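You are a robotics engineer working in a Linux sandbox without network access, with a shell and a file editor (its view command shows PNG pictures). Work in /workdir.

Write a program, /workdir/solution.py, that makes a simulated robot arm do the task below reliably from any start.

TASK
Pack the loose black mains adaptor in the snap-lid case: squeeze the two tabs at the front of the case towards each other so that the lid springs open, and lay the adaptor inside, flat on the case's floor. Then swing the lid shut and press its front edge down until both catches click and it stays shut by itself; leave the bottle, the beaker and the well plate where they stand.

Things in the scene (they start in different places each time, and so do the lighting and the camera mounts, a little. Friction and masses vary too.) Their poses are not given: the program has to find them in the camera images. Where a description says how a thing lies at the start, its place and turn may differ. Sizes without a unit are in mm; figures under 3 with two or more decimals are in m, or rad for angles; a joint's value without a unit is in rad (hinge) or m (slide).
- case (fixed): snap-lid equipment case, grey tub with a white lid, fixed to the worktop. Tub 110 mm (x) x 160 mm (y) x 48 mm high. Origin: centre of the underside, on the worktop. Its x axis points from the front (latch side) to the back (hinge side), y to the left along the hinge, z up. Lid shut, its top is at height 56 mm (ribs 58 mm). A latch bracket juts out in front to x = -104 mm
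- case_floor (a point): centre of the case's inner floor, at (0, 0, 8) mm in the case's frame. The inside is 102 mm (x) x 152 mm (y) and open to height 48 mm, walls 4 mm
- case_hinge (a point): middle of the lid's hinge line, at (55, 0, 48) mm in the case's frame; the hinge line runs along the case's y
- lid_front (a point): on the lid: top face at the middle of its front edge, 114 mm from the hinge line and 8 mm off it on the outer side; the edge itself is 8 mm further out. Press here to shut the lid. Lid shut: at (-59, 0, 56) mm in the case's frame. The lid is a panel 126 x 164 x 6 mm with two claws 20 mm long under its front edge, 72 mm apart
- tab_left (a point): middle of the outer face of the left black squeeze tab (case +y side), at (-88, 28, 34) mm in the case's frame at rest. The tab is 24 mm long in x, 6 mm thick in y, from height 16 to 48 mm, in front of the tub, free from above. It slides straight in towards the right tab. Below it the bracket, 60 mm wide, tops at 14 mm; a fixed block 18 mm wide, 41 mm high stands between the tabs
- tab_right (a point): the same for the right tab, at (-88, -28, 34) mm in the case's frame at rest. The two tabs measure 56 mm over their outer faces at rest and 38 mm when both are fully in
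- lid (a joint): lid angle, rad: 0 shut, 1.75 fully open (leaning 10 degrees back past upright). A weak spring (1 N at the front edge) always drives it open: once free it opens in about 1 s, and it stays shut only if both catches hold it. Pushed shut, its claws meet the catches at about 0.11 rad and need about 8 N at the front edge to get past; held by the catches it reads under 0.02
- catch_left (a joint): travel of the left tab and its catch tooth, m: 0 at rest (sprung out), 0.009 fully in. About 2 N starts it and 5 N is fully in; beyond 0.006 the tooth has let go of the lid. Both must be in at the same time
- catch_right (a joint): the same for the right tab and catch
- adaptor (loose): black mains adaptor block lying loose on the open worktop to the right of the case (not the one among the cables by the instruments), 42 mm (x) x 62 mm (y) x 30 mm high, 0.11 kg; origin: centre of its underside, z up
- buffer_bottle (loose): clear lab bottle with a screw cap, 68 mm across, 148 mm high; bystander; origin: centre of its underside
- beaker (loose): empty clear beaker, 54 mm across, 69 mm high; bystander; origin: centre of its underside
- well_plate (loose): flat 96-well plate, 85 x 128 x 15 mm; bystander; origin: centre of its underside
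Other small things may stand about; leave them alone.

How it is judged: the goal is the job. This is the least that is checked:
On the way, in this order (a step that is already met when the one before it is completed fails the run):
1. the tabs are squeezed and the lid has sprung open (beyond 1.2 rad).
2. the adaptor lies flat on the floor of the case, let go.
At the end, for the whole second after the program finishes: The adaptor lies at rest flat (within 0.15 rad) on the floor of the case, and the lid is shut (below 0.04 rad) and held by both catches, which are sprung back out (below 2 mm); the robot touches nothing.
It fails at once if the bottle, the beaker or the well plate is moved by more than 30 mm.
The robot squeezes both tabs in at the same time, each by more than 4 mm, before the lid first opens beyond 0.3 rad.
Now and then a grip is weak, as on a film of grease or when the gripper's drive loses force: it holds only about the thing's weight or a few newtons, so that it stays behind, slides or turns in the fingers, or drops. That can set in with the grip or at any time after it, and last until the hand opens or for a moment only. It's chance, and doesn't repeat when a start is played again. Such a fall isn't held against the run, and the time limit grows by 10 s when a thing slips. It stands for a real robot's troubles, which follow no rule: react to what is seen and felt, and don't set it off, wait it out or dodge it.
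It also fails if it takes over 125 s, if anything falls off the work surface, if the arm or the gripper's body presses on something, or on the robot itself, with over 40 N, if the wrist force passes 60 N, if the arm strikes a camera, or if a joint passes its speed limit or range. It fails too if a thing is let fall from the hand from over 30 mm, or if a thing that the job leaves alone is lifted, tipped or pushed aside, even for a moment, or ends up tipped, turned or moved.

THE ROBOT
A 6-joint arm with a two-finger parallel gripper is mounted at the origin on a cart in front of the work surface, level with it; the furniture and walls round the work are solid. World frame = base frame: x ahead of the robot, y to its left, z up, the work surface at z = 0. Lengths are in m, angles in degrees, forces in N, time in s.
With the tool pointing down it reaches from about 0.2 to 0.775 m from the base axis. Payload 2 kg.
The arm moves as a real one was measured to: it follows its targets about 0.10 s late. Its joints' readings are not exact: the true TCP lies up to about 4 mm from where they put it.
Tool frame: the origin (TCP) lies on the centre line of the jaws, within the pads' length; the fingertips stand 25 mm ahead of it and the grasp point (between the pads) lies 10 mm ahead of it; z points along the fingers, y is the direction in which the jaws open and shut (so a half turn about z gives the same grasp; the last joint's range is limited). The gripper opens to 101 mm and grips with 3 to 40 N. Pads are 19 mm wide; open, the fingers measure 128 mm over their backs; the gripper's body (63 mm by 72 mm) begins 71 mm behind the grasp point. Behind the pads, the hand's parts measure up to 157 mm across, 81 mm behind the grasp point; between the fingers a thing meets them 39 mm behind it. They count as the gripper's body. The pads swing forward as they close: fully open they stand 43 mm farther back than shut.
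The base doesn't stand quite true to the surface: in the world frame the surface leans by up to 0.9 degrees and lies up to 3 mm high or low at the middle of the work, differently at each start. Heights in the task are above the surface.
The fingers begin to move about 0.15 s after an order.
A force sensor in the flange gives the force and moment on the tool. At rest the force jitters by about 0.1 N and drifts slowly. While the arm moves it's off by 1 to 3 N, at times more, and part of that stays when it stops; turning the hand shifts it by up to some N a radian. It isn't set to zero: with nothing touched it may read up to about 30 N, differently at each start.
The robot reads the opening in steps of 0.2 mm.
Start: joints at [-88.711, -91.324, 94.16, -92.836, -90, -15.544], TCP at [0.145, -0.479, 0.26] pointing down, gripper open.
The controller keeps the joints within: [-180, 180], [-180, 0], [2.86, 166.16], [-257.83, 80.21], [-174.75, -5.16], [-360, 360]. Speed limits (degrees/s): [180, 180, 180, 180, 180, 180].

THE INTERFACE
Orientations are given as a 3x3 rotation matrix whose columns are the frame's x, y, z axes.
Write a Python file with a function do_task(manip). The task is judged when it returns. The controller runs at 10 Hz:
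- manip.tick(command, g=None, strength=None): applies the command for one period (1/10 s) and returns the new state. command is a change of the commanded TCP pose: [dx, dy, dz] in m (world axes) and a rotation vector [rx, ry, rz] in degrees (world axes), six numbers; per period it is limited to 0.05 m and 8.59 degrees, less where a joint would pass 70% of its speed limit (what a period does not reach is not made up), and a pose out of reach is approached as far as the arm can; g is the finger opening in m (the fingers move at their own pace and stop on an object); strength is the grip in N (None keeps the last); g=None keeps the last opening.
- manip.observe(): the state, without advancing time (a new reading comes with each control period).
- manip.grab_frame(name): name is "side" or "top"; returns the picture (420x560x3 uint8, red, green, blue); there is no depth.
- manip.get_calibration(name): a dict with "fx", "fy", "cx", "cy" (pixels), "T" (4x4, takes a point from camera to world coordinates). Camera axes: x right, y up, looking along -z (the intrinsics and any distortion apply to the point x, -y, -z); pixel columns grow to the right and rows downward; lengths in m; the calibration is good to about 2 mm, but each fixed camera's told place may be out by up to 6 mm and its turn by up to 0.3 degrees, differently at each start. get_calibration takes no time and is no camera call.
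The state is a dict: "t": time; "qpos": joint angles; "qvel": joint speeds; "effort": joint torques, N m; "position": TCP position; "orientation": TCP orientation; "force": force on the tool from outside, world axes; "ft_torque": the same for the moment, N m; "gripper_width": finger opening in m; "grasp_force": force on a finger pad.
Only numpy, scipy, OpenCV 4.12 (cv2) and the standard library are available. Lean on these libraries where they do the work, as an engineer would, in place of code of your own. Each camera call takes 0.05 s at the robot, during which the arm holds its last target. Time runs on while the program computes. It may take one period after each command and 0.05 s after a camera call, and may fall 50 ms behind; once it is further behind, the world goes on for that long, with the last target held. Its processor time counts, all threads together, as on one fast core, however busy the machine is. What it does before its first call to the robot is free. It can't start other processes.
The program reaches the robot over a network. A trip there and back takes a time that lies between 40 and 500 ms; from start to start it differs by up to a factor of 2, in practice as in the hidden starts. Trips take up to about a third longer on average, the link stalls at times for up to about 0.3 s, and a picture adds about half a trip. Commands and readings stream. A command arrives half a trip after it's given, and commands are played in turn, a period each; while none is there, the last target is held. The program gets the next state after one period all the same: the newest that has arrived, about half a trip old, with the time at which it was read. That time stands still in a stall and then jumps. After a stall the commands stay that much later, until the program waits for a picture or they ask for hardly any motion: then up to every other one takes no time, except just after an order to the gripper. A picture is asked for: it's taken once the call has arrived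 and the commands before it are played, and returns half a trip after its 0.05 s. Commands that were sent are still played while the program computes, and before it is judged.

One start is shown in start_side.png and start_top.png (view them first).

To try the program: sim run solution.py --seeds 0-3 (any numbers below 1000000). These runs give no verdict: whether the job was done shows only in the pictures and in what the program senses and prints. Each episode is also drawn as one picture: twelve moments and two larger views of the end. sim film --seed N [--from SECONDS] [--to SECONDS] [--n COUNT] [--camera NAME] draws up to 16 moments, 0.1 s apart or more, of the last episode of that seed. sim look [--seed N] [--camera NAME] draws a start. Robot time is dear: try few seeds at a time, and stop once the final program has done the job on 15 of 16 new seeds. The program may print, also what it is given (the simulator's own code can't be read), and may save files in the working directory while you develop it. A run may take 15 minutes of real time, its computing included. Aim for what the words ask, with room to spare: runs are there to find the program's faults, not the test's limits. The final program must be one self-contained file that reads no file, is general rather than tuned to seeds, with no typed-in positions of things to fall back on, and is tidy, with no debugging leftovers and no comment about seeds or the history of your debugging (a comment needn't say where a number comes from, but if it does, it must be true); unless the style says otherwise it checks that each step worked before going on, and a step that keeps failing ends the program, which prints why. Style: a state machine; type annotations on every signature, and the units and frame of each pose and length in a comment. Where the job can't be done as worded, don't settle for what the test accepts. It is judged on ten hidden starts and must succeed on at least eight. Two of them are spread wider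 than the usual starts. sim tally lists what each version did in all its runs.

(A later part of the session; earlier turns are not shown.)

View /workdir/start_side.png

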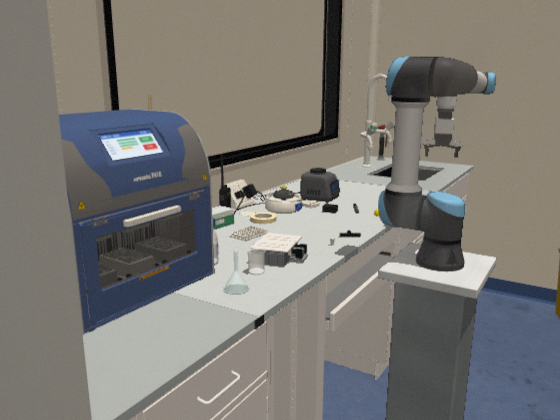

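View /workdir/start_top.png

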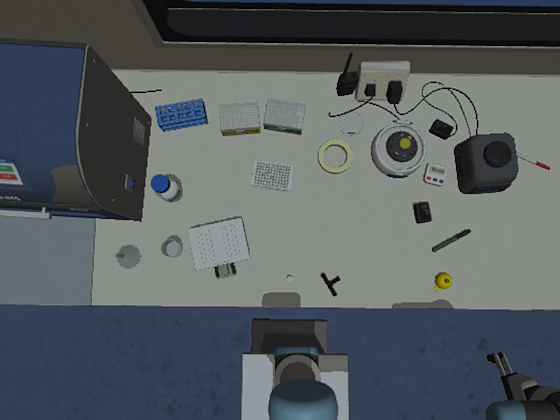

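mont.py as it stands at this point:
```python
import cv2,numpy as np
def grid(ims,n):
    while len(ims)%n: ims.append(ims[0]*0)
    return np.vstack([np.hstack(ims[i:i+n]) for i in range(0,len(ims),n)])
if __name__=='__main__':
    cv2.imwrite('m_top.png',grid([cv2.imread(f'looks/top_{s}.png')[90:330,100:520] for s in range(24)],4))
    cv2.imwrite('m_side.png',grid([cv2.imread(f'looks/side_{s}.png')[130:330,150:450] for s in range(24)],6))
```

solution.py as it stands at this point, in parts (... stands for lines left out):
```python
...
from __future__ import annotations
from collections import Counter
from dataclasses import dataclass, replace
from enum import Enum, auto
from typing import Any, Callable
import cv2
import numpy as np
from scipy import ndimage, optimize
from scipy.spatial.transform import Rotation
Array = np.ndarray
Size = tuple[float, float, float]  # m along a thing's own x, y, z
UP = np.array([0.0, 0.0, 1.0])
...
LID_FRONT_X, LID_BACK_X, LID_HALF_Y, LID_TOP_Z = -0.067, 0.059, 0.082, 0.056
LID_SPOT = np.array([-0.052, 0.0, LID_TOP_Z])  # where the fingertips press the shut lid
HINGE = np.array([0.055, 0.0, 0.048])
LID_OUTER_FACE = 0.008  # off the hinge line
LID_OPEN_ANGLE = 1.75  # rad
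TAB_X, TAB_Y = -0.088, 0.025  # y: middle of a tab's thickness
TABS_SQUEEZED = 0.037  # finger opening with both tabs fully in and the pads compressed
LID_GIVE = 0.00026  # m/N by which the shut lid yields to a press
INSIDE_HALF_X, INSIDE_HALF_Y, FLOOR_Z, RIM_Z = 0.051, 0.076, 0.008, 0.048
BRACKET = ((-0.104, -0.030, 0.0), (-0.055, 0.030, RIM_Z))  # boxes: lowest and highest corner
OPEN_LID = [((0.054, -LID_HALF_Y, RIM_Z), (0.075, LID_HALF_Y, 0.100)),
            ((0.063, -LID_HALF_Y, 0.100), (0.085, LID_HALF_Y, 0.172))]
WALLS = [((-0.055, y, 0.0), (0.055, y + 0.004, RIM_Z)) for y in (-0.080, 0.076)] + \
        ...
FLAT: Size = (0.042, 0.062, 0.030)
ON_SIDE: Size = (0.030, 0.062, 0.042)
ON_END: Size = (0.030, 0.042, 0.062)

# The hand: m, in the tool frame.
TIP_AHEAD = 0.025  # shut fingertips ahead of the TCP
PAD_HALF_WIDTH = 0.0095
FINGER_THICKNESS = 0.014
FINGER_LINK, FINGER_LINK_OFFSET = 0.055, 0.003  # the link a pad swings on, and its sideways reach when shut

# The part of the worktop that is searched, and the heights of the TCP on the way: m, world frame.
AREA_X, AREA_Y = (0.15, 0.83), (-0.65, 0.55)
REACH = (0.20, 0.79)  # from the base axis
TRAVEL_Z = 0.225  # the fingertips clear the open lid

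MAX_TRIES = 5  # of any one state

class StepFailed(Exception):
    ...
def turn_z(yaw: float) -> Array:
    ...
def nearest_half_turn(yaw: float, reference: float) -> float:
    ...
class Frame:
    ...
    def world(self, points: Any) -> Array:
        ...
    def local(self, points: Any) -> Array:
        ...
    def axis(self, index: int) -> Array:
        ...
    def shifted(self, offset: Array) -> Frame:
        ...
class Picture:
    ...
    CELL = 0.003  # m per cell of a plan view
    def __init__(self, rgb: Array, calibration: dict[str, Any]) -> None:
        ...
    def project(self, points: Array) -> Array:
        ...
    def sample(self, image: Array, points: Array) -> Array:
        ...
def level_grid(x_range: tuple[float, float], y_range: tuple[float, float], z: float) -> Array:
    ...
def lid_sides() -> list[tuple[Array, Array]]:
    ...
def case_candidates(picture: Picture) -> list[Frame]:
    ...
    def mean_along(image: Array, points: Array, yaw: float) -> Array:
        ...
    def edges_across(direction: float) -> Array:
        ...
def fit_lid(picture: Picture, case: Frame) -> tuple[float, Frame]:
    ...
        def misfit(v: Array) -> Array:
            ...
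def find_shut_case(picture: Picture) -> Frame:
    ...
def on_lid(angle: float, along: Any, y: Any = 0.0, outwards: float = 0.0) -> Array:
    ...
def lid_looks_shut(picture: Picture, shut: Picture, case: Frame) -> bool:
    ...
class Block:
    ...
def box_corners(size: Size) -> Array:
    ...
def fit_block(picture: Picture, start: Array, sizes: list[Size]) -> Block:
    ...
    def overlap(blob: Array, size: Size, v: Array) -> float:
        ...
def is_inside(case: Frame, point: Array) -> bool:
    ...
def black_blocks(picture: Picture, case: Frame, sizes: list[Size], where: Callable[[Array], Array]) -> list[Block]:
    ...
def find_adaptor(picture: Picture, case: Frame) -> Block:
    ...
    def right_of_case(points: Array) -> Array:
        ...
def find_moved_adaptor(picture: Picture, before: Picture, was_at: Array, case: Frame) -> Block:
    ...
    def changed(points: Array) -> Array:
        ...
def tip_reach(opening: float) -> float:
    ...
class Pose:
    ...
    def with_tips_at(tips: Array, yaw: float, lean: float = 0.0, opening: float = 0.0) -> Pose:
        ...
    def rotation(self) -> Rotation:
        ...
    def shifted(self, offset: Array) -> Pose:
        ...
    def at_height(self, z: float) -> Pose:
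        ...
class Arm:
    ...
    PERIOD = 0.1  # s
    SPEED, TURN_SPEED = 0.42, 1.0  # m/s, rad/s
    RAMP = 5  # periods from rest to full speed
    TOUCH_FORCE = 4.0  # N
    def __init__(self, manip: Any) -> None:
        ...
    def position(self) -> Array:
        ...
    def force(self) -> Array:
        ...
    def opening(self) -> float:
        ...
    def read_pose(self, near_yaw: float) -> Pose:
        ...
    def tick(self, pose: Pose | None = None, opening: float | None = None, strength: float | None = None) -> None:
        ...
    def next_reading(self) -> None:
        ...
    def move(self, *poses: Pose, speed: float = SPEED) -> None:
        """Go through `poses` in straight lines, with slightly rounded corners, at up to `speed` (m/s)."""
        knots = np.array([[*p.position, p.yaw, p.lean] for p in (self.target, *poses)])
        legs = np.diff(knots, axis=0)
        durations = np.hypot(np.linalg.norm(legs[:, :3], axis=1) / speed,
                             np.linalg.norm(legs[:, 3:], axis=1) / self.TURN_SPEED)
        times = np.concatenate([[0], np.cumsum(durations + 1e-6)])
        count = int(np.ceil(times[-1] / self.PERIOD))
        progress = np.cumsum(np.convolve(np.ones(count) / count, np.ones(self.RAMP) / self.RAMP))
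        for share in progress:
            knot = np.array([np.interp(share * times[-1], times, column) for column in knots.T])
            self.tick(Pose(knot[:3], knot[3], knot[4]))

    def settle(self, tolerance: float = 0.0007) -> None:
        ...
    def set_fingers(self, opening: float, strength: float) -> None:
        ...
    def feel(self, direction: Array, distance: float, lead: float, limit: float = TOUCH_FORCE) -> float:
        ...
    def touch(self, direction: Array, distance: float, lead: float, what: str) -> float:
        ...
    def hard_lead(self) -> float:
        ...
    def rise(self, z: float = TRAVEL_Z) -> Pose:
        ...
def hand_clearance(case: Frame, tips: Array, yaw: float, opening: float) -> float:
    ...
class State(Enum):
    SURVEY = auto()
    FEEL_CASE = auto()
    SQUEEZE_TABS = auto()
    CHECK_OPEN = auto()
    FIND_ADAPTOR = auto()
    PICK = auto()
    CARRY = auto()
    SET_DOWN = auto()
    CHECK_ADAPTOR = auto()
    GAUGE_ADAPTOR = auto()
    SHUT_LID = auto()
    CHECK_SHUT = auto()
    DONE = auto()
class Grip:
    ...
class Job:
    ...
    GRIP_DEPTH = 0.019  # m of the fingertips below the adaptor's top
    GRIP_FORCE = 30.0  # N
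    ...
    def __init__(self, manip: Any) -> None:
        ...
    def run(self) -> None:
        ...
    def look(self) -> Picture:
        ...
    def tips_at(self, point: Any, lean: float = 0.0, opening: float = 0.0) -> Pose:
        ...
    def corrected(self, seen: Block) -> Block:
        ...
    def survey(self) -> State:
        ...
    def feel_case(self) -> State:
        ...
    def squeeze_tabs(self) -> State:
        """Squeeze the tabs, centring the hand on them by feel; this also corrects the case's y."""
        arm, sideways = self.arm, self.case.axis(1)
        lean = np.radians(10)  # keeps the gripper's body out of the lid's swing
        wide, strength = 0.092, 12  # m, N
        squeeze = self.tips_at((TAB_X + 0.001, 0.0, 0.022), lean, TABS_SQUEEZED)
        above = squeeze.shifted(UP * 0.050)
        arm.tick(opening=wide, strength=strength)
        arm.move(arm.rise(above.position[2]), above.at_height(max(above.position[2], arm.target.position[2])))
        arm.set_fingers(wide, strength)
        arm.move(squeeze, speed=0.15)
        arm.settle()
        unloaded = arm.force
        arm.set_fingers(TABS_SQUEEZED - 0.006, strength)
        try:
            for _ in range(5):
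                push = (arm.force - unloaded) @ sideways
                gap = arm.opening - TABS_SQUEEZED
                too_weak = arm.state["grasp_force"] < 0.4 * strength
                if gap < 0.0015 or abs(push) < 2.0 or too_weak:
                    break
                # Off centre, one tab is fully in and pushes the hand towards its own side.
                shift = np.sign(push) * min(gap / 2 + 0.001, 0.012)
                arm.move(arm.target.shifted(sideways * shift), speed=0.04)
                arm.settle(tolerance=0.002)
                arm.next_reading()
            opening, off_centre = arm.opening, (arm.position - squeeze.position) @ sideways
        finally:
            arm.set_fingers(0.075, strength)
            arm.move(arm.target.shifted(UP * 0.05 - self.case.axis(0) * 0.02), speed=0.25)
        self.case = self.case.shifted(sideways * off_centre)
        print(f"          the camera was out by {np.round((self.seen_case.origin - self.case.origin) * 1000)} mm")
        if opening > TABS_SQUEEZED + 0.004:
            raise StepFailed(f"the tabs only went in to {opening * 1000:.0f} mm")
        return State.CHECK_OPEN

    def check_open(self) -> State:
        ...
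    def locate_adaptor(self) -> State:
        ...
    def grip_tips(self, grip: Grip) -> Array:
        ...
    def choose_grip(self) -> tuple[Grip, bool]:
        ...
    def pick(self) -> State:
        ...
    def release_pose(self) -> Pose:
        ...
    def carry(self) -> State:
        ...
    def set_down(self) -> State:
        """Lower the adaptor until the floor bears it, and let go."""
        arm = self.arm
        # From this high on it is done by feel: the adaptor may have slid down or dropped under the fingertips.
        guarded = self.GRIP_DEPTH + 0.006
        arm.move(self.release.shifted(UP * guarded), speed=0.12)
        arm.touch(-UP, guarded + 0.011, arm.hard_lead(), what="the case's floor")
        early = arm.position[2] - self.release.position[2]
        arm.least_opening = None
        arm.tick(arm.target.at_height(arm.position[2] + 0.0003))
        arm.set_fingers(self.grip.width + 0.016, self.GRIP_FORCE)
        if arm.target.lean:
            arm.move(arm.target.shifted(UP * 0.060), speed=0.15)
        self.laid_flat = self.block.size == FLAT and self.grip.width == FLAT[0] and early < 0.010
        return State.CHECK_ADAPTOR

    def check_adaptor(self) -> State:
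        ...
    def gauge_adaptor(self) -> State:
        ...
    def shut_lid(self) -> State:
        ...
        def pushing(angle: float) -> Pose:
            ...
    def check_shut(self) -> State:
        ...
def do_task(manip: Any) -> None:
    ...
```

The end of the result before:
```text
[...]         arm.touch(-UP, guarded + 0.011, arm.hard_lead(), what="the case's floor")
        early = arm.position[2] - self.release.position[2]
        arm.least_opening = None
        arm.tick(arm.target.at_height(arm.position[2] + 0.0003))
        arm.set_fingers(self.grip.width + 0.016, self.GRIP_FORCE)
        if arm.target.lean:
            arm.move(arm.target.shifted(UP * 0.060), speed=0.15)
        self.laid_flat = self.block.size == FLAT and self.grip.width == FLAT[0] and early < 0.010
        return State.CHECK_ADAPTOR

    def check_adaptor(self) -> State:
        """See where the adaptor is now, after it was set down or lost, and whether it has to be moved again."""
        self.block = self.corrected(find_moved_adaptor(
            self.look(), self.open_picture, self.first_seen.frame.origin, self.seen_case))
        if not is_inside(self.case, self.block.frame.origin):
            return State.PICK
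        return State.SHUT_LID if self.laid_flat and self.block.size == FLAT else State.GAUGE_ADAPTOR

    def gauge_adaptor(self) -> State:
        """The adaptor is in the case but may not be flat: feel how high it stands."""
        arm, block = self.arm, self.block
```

```bash
cd /workdir; python3 - <<'E'
s=open('solution.py').read()
def rep(a,b):
    global s
    assert s.count(a)==1,(a,s.count(a)); s=s.replace(a,b)
rep('''        arm.touch(-UP, guarded + 0.011, arm.hard_lead(), what="the case's floor")
''','''        # A weak grip slides down the adaptor unfelt, so go on until the fingertips themselves must meet the floor.
        arm.touch(-UP, FLAT[2] + 0.012, arm.hard_lead(), what="the case's floor")
''')
rep('''        guarded = self.GRIP_DEPTH + 0.006
        arm.move(self.release.shifted(UP * guarded), speed=0.12)
''','''        arm.move(self.release.shifted(UP * (self.GRIP_DEPTH + 0.006)), speed=0.12)
''')
rep("arm.set_fingers(0.075, strength)","arm.set_fingers(wide, strength)")
rep("in straight lines, with slightly rounded corners, at up to","in straight lines, without a stop between them, at up to")
rep("and the heights of the TCP on the way","and the TCP's height when travelling")
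open('solution.py','w').write(s)
E
awk 'length>120{print FILENAME": "FNR}' solution.py
cat > brief.sh <<'E'
grep -v "printed\| s  [A-Z_]*$\|drawn" "$@" | sed 's/(forces smoothed.*limit)//'
E
sim run solution.py --seeds 1000-1007 > o1.txt; bash brief.sh o1.txt; grep -c GAUGE o1.txt
```

```text
seed 1000: ran (62.05 s, 0.42 s of it while the program computed)
  peaks : {'wrist_N': 28.16, 'joint_speed': 0.46}
              the camera was out by [3. 4. 5.] mm
              pressed with 14 N
      60.1 s  DONE: the adaptor is in the case and the lid stays shut
seed 1001: ran (75.43 s, 0.31 s of it while the program computed)
  peaks : {'wrist_N': 28.41, 'joint_speed': 0.43}
              the camera was out by [ 1. -5.  1.] mm
              failed: the adaptor slipped out of the fingers
              pressed with 15 N
      73.3 s  DONE: the adaptor is in the case and the lid stays shut
seed 1002: ran (54.41 s, 0.36 s of it while the program computed)
  peaks : {'wrist_N': 31.74, 'joint_speed': 0.39}
              the camera was out by [ 5. -3. -1.] mm
              pressed with 13 N
      52.5 s  DONE: the adaptor is in the case and the lid stays shut
seed 1003: ran (60.83 s, 0.33 s of it while the program computed)
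  peaks : {'wrist_N': 28.43, 'joint_speed': 0.39}
              the camera was out by [2. 5. 0.] mm
              pressed with 14 N
      58.8 s  DONE: the adaptor is in the case and the lid stays shut
seed 1004: ran (58.63 s, 0.29 s of it while the program computed)
  peaks : {'wrist_N': 27.97, 'joint_speed': 0.38}
              the camera was out by [-2. -4.  3.] mm
              pressed with 15 N
      56.7 s  DONE: the adaptor is in the case and the lid stays shut
seed 1005: ran (70.52 s, 0.24 s of it while the program computed)
  peaks : {'wrist_N': 24.9, 'joint_speed': 0.5}
              the camera was out by [-6. -6.  1.] mm
              failed: the adaptor slipped out of the fingers
              pressed with 16 N
      68.6 s  DONE: the adaptor is in the case and the lid stays shut
seed 1006: ran (55.48 s, 0.33 s of it while the program computed)
  peaks : {'wrist_N': 29.87, 'joint_speed': 0.4}
              the camera was out by [-0.  3. -1.] mm
              pressed with 14 N
      53.7 s  DONE: the adaptor is in the case and the lid stays shut
seed 1007: ran (58.08 s, 0.33 s of it while the program computed)
  peaks : {'wrist_N': 25.75, 'joint_speed': 0.44}
              the camera was out by [-3. -1.  3.] mm
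              pressed with 13 N
      56.2 s  DONE: the adaptor is in the case and the lid stays shut
8 run
0
```

```bash
cd /workdir; grep -A22 "^seed 100[15]: ran" o1.txt | grep " s  \|failed"; grep drawn o1.txt; sim film --seed 1001 --camera top --from 26 --to 66 --n 16; sim tally | tail -5
```

```text
       0.0 s  SURVEY
       0.0 s  FEEL_CASE
      14.4 s  SQUEEZE_TABS
      21.6 s  CHECK_OPEN
      23.9 s  FIND_ADAPTOR
      23.9 s  PICK
      32.0 s  CARRY
              failed: the adaptor slipped out of the fingers
      33.0 s  CHECK_ADAPTOR
      34.3 s  PICK
      42.1 s  CARRY
      47.2 s  SET_DOWN
      56.3 s  CHECK_ADAPTOR
      58.9 s  SHUT_LID
      70.9 s  CHECK_SHUT
      73.3 s  DONE: the adaptor is in the case and the lid stays shut
       0.0 s  SURVEY
       0.0 s  FEEL_CASE
      12.8 s  SQUEEZE_TABS
      19.3 s  CHECK_OPEN
      21.9 s  FIND_ADAPTOR
      21.9 s  PICK
      30.1 s  CARRY
              failed: the adaptor slipped out of the fingers
      30.9 s  CHECK_ADAPTOR
      32.7 s  PICK
      40.7 s  CARRY
      45.1 s  SET_DOWN
      52.3 s  CHECK_ADAPTOR
      55.0 s  SHUT_LID
      65.9 s  CHECK_SHUT
      68.6 s  DONE: the adaptor is in the case and the lid stays shut
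seed 1000 drawn, picture: /workdir/pics/film_25_1000.png
seed 1001 drawn, picture: /workdir/pics/film_25_1001.png
seed 1002 drawn, picture: /workdir/pics/film_25_1002.png
seed 1003 drawn, picture: /workdir/pics/film_25_1003.png
seed 1004 drawn, picture: /workdir/pics/film_25_1004.png
seed 1005 drawn, picture: /workdir/pics/film_25_1005.png
seed 1006 drawn, picture: /workdir/pics/film_25_1006.png
seed 1007 drawn, picture: /workdir/pics/film_25_1007.png
picture: /workdir/pics/part_2_1001.png
version 8, dropD.py: 1 runs, on seeds 24; peak wrist force 23 N, highest fall 32 mm, largest shift of a thing to be left alone 0 mm
version 9, dropC.py: 1 runs, on seeds 23; peak wrist force 30 N, highest fall 12 mm, largest shift of a thing to be left alone 0 mm
version 10, dropB.py: 1 runs, on seeds 20; peak wrist force 24 N, highest fall 57 mm, largest shift of a thing to be left alone 0 mm
version 11, dropA.py: 1 runs, on seeds 8; peak wrist force 27 N, highest fall 49 mm, largest shift of a thing to be left alone 0 mm
version 12, solution.py as it stands: 8 runs, on seeds 1000-1007; peak wrist force 32 N, highest fall 3 mm, largest shift of a thing to be left alone 0 mm
```

View /workdir/pics/part_2_1001.png

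```bash
cd /workdir; sim run solution.py --seeds 1008-1015 > o2.txt; bash brief.sh o2.txt; grep -c GAUGE o2.txt; sim tally | tail -2
```

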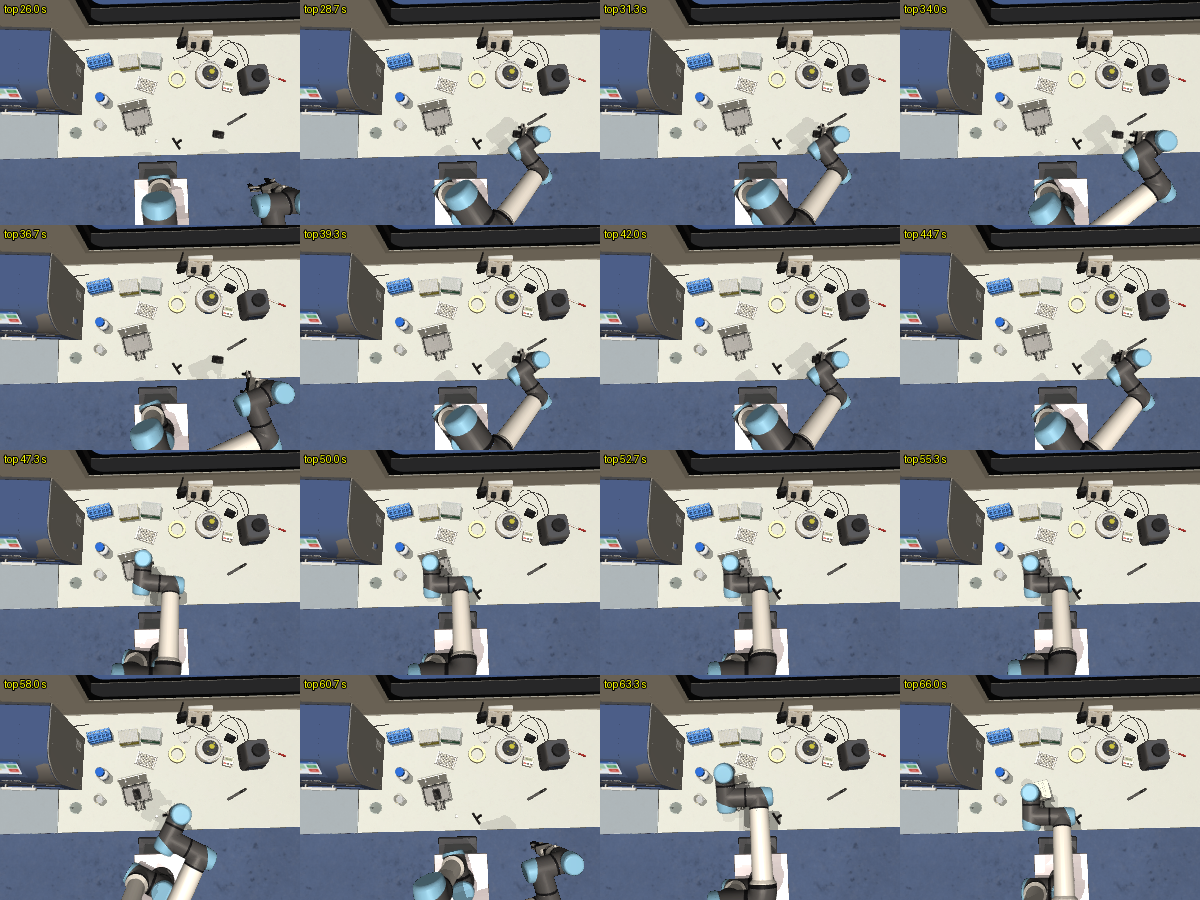

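```text
seed 1008: ran (60.83 s, 0.37 s of it while the program computed)
  peaks : {'wrist_N': 28.74, 'joint_speed': 0.42}
              the camera was out by [ 7.  2. -3.] mm
              pressed with 13 N
      58.7 s  DONE: the adaptor is in the case and the lid stays shut
seed 1009: ran (57.9 s, 0.32 s of it while the program computed)
  peaks : {'wrist_N': 23.9, 'joint_speed': 0.39}
              the camera was out by [ 1. -3.  2.] mm
              pressed with 14 N
      55.9 s  DONE: the adaptor is in the case and the lid stays shut
seed 1010: ran (55.11 s, 0.34 s of it while the program computed)
  peaks : {'wrist_N': 32.98, 'joint_speed': 0.37}
              the camera was out by [-4.  2. -2.] mm
              pressed with 15 N
      53.3 s  DONE: the adaptor is in the case and the lid stays shut
seed 1011: ran (61.06 s, 0.34 s of it while the program computed)
  peaks : {'wrist_N': 25.84, 'joint_speed': 0.45}
              the camera was out by [ 8.  2. -1.] mm
              pressed with 13 N
      58.9 s  DONE: the adaptor is in the case and the lid stays shut
seed 1012: ran (55.56 s, 0.37 s of it while the program computed)
  peaks : {'wrist_N': 30.85, 'joint_speed': 0.34}
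              the camera was out by [ 8.  3. -2.] mm
              pressed with 12 N
      53.7 s  DONE: the adaptor is in the case and the lid stays shut
seed 1013: ran (55.35 s, 0.39 s of it while the program computed)
  peaks : {'wrist_N': 24.51, 'joint_speed': 0.41}
              the camera was out by [-2.  1.  2.] mm
              pressed with 15 N
      53.5 s  DONE: the adaptor is in the case and the lid stays shut
seed 1014: ran (62.28 s, 0.38 s of it while the program computed)
  peaks : {'wrist_N': 28.59, 'joint_speed': 0.36}
              the camera was out by [-1.  4.  3.] mm
              pressed with 14 N
      60.3 s  DONE: the adaptor is in the case and the lid stays shut
seed 1015: ran (60.63 s, 0.34 s of it while the program computed)
  peaks : {'wrist_N': 27.5, 'joint_speed': 0.41}
              the camera was out by [-7.  8. -1.] mm
              pressed with 14 N
      58.7 s  DONE: the adaptor is in the case and the lid stays shut
8 run
0
version 11, dropA.py: 1 runs, on seeds 8; peak wrist force 27 N, highest fall 49 mm, largest shift of a thing to be left alone 0 mm
version 12, solution.py as it stands: 16 runs, on seeds 1000-1015; peak wrist force 33 N, highest fall 3 mm, largest shift of a thing to be left alone 0 mm
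```

```bash
cd /workdir; python3 - <<'E'
import cv2,glob,re,subprocess
from mont import grid
txt=open('o1.txt').read()+open('o2.txt').read(); ims=[]
for s in range(1000,1016):
    blk=txt.split(f'seed {s}: ran')[1]; t=float(re.search(r'([\d.]+) s  SHUT_LID',blk)[1])
    p=subprocess.run(f'sim film --seed {s} --camera top --from {t+0.6} --to {t+0.7} --n 1',shell=True,capture_output=True,text=True).stdout.split()[-1]
    a=cv2.imread(p); 
    if s==1000: print(a.shape)
    end=cv2.imread(glob.glob(f'pics/film_*_{s}.png')[0])[675:,:600][150:320,170:460]
    h=a.shape[0]; w=h*4//3
    a=cv2.resize(a[:,:w],(600,450),interpolation=cv2.INTER_CUBIC)[150:320,190:380]
    im=cv2.hconcat([a,end]); cv2.putText(im,str(s),(2,14),0,.5,(0,0,255)); ims.append(im)
cv2.imwrite('m.png',grid(ims,4))
E
grep -n "DBG\|seed\|open(" solution.py | grep -v "def \|check_open"; python3 - <<'E'
import ast
t=ast.parse(open('/workdir/solution.py').read())
print([f.name for f in ast.walk(t) if isinstance(f,ast.FunctionDef) and (f.returns is None or any(a.annotation is None and a.arg!='self' for a in f.args.args))])
E
sim tally
```

View /workdir/m.png

```text
(450, 1200, 3)
[]
version 1, probe.py: 2 runs, on seeds 0-1; peak wrist force 0 N, highest fall 0 mm, largest shift of a thing to be left alone 0 mm
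version 2, exp1.py: 1 runs, on seeds 0; peak wrist force 20 N, highest fall 0 mm, largest shift of a thing to be left alone 0 mm
version 3, dev.py: 1 runs, on seeds 0; peak wrist force 44 N, highest fall 3 mm, largest shift of a thing to be left alone 0 mm
version 4, dev.py: 6 runs, on seeds 1-6; peak wrist force 31 N, highest fall 0 mm, largest shift of a thing to be left alone 0 mm
version 5, dropA.py: 1 runs, on seeds 8; peak wrist force 40 N, highest fall 41 mm, largest shift of a thing to be left alone 0 mm
version 6, dropB.py: 1 runs, on seeds 20; peak wrist force 61 N, highest fall 58 mm, largest shift of a thing to be left alone 0 mm
version 7, dropC.py: 1 runs, on seeds 11; peak wrist force 28 N, highest fall 42 mm, largest shift of a thing to be left alone 0 mm
version 8, dropD.py: 1 runs, on seeds 24; peak wrist force 23 N, highest fall 32 mm, largest shift of a thing to be left alone 0 mm
version 9, dropC.py: 1 runs, on seeds 23; peak wrist force 30 N, highest fall 12 mm, largest shift of a thing to be left alone 0 mm
version 10, dropB.py: 1 runs, on seeds 20; peak wrist force 24 N, highest fall 57 mm, largest shift of a thing to be left alone 0 mm
version 11, dropA.py: 1 runs, on seeds 8; peak wrist force 27 N, highest fall 49 mm, largest shift of a thing to be left alone 0 mm
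version 12, solution.py as it stands: 16 runs, on seeds 1000-1015; peak wrist force 33 N, highest fall 3 mm, largest shift of a thing to be left alone 0 mm
```

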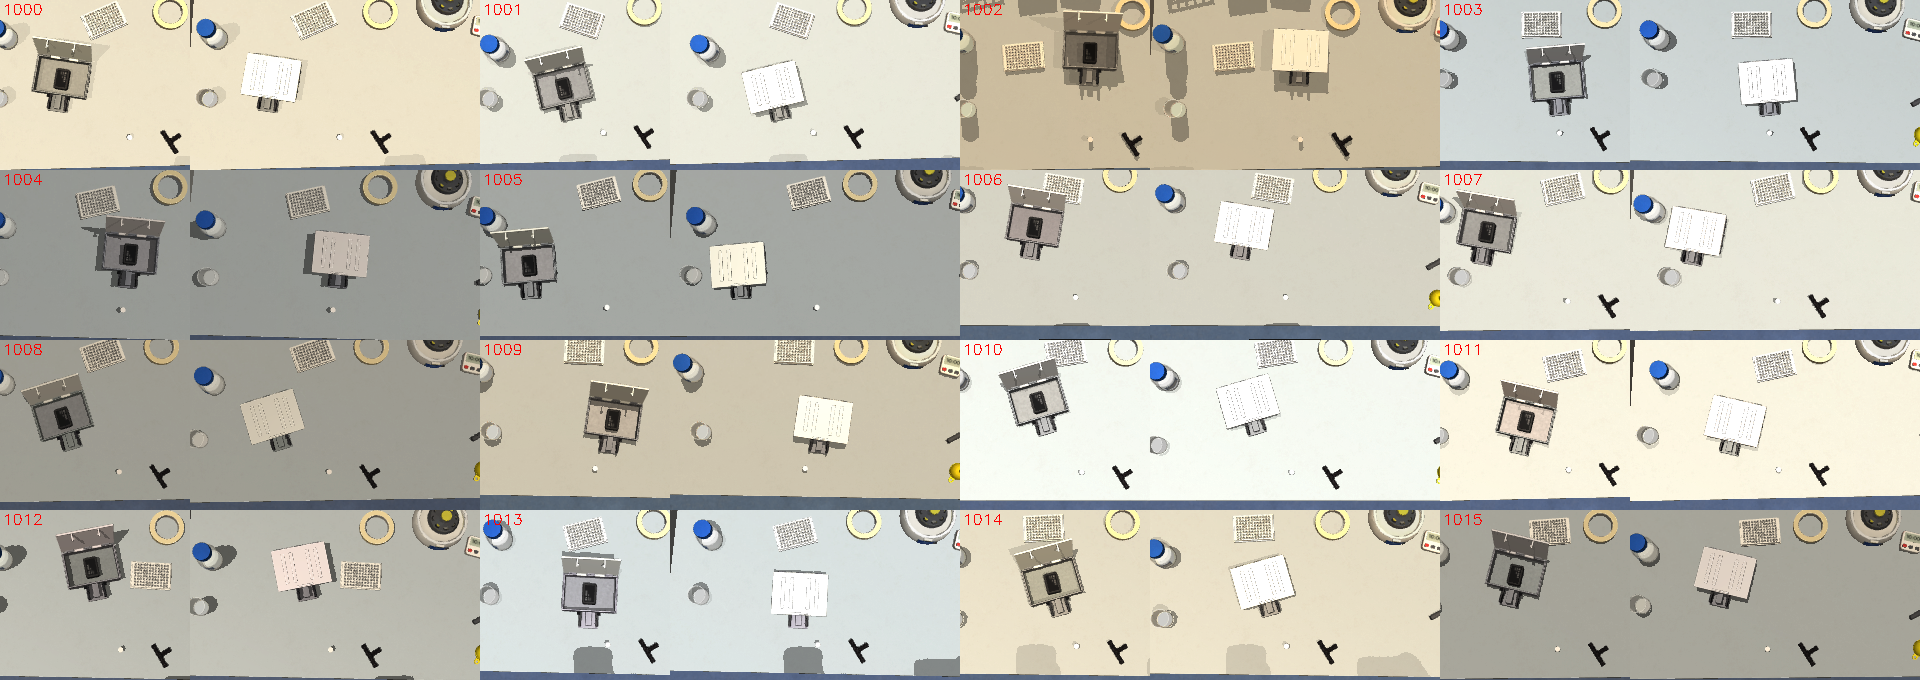

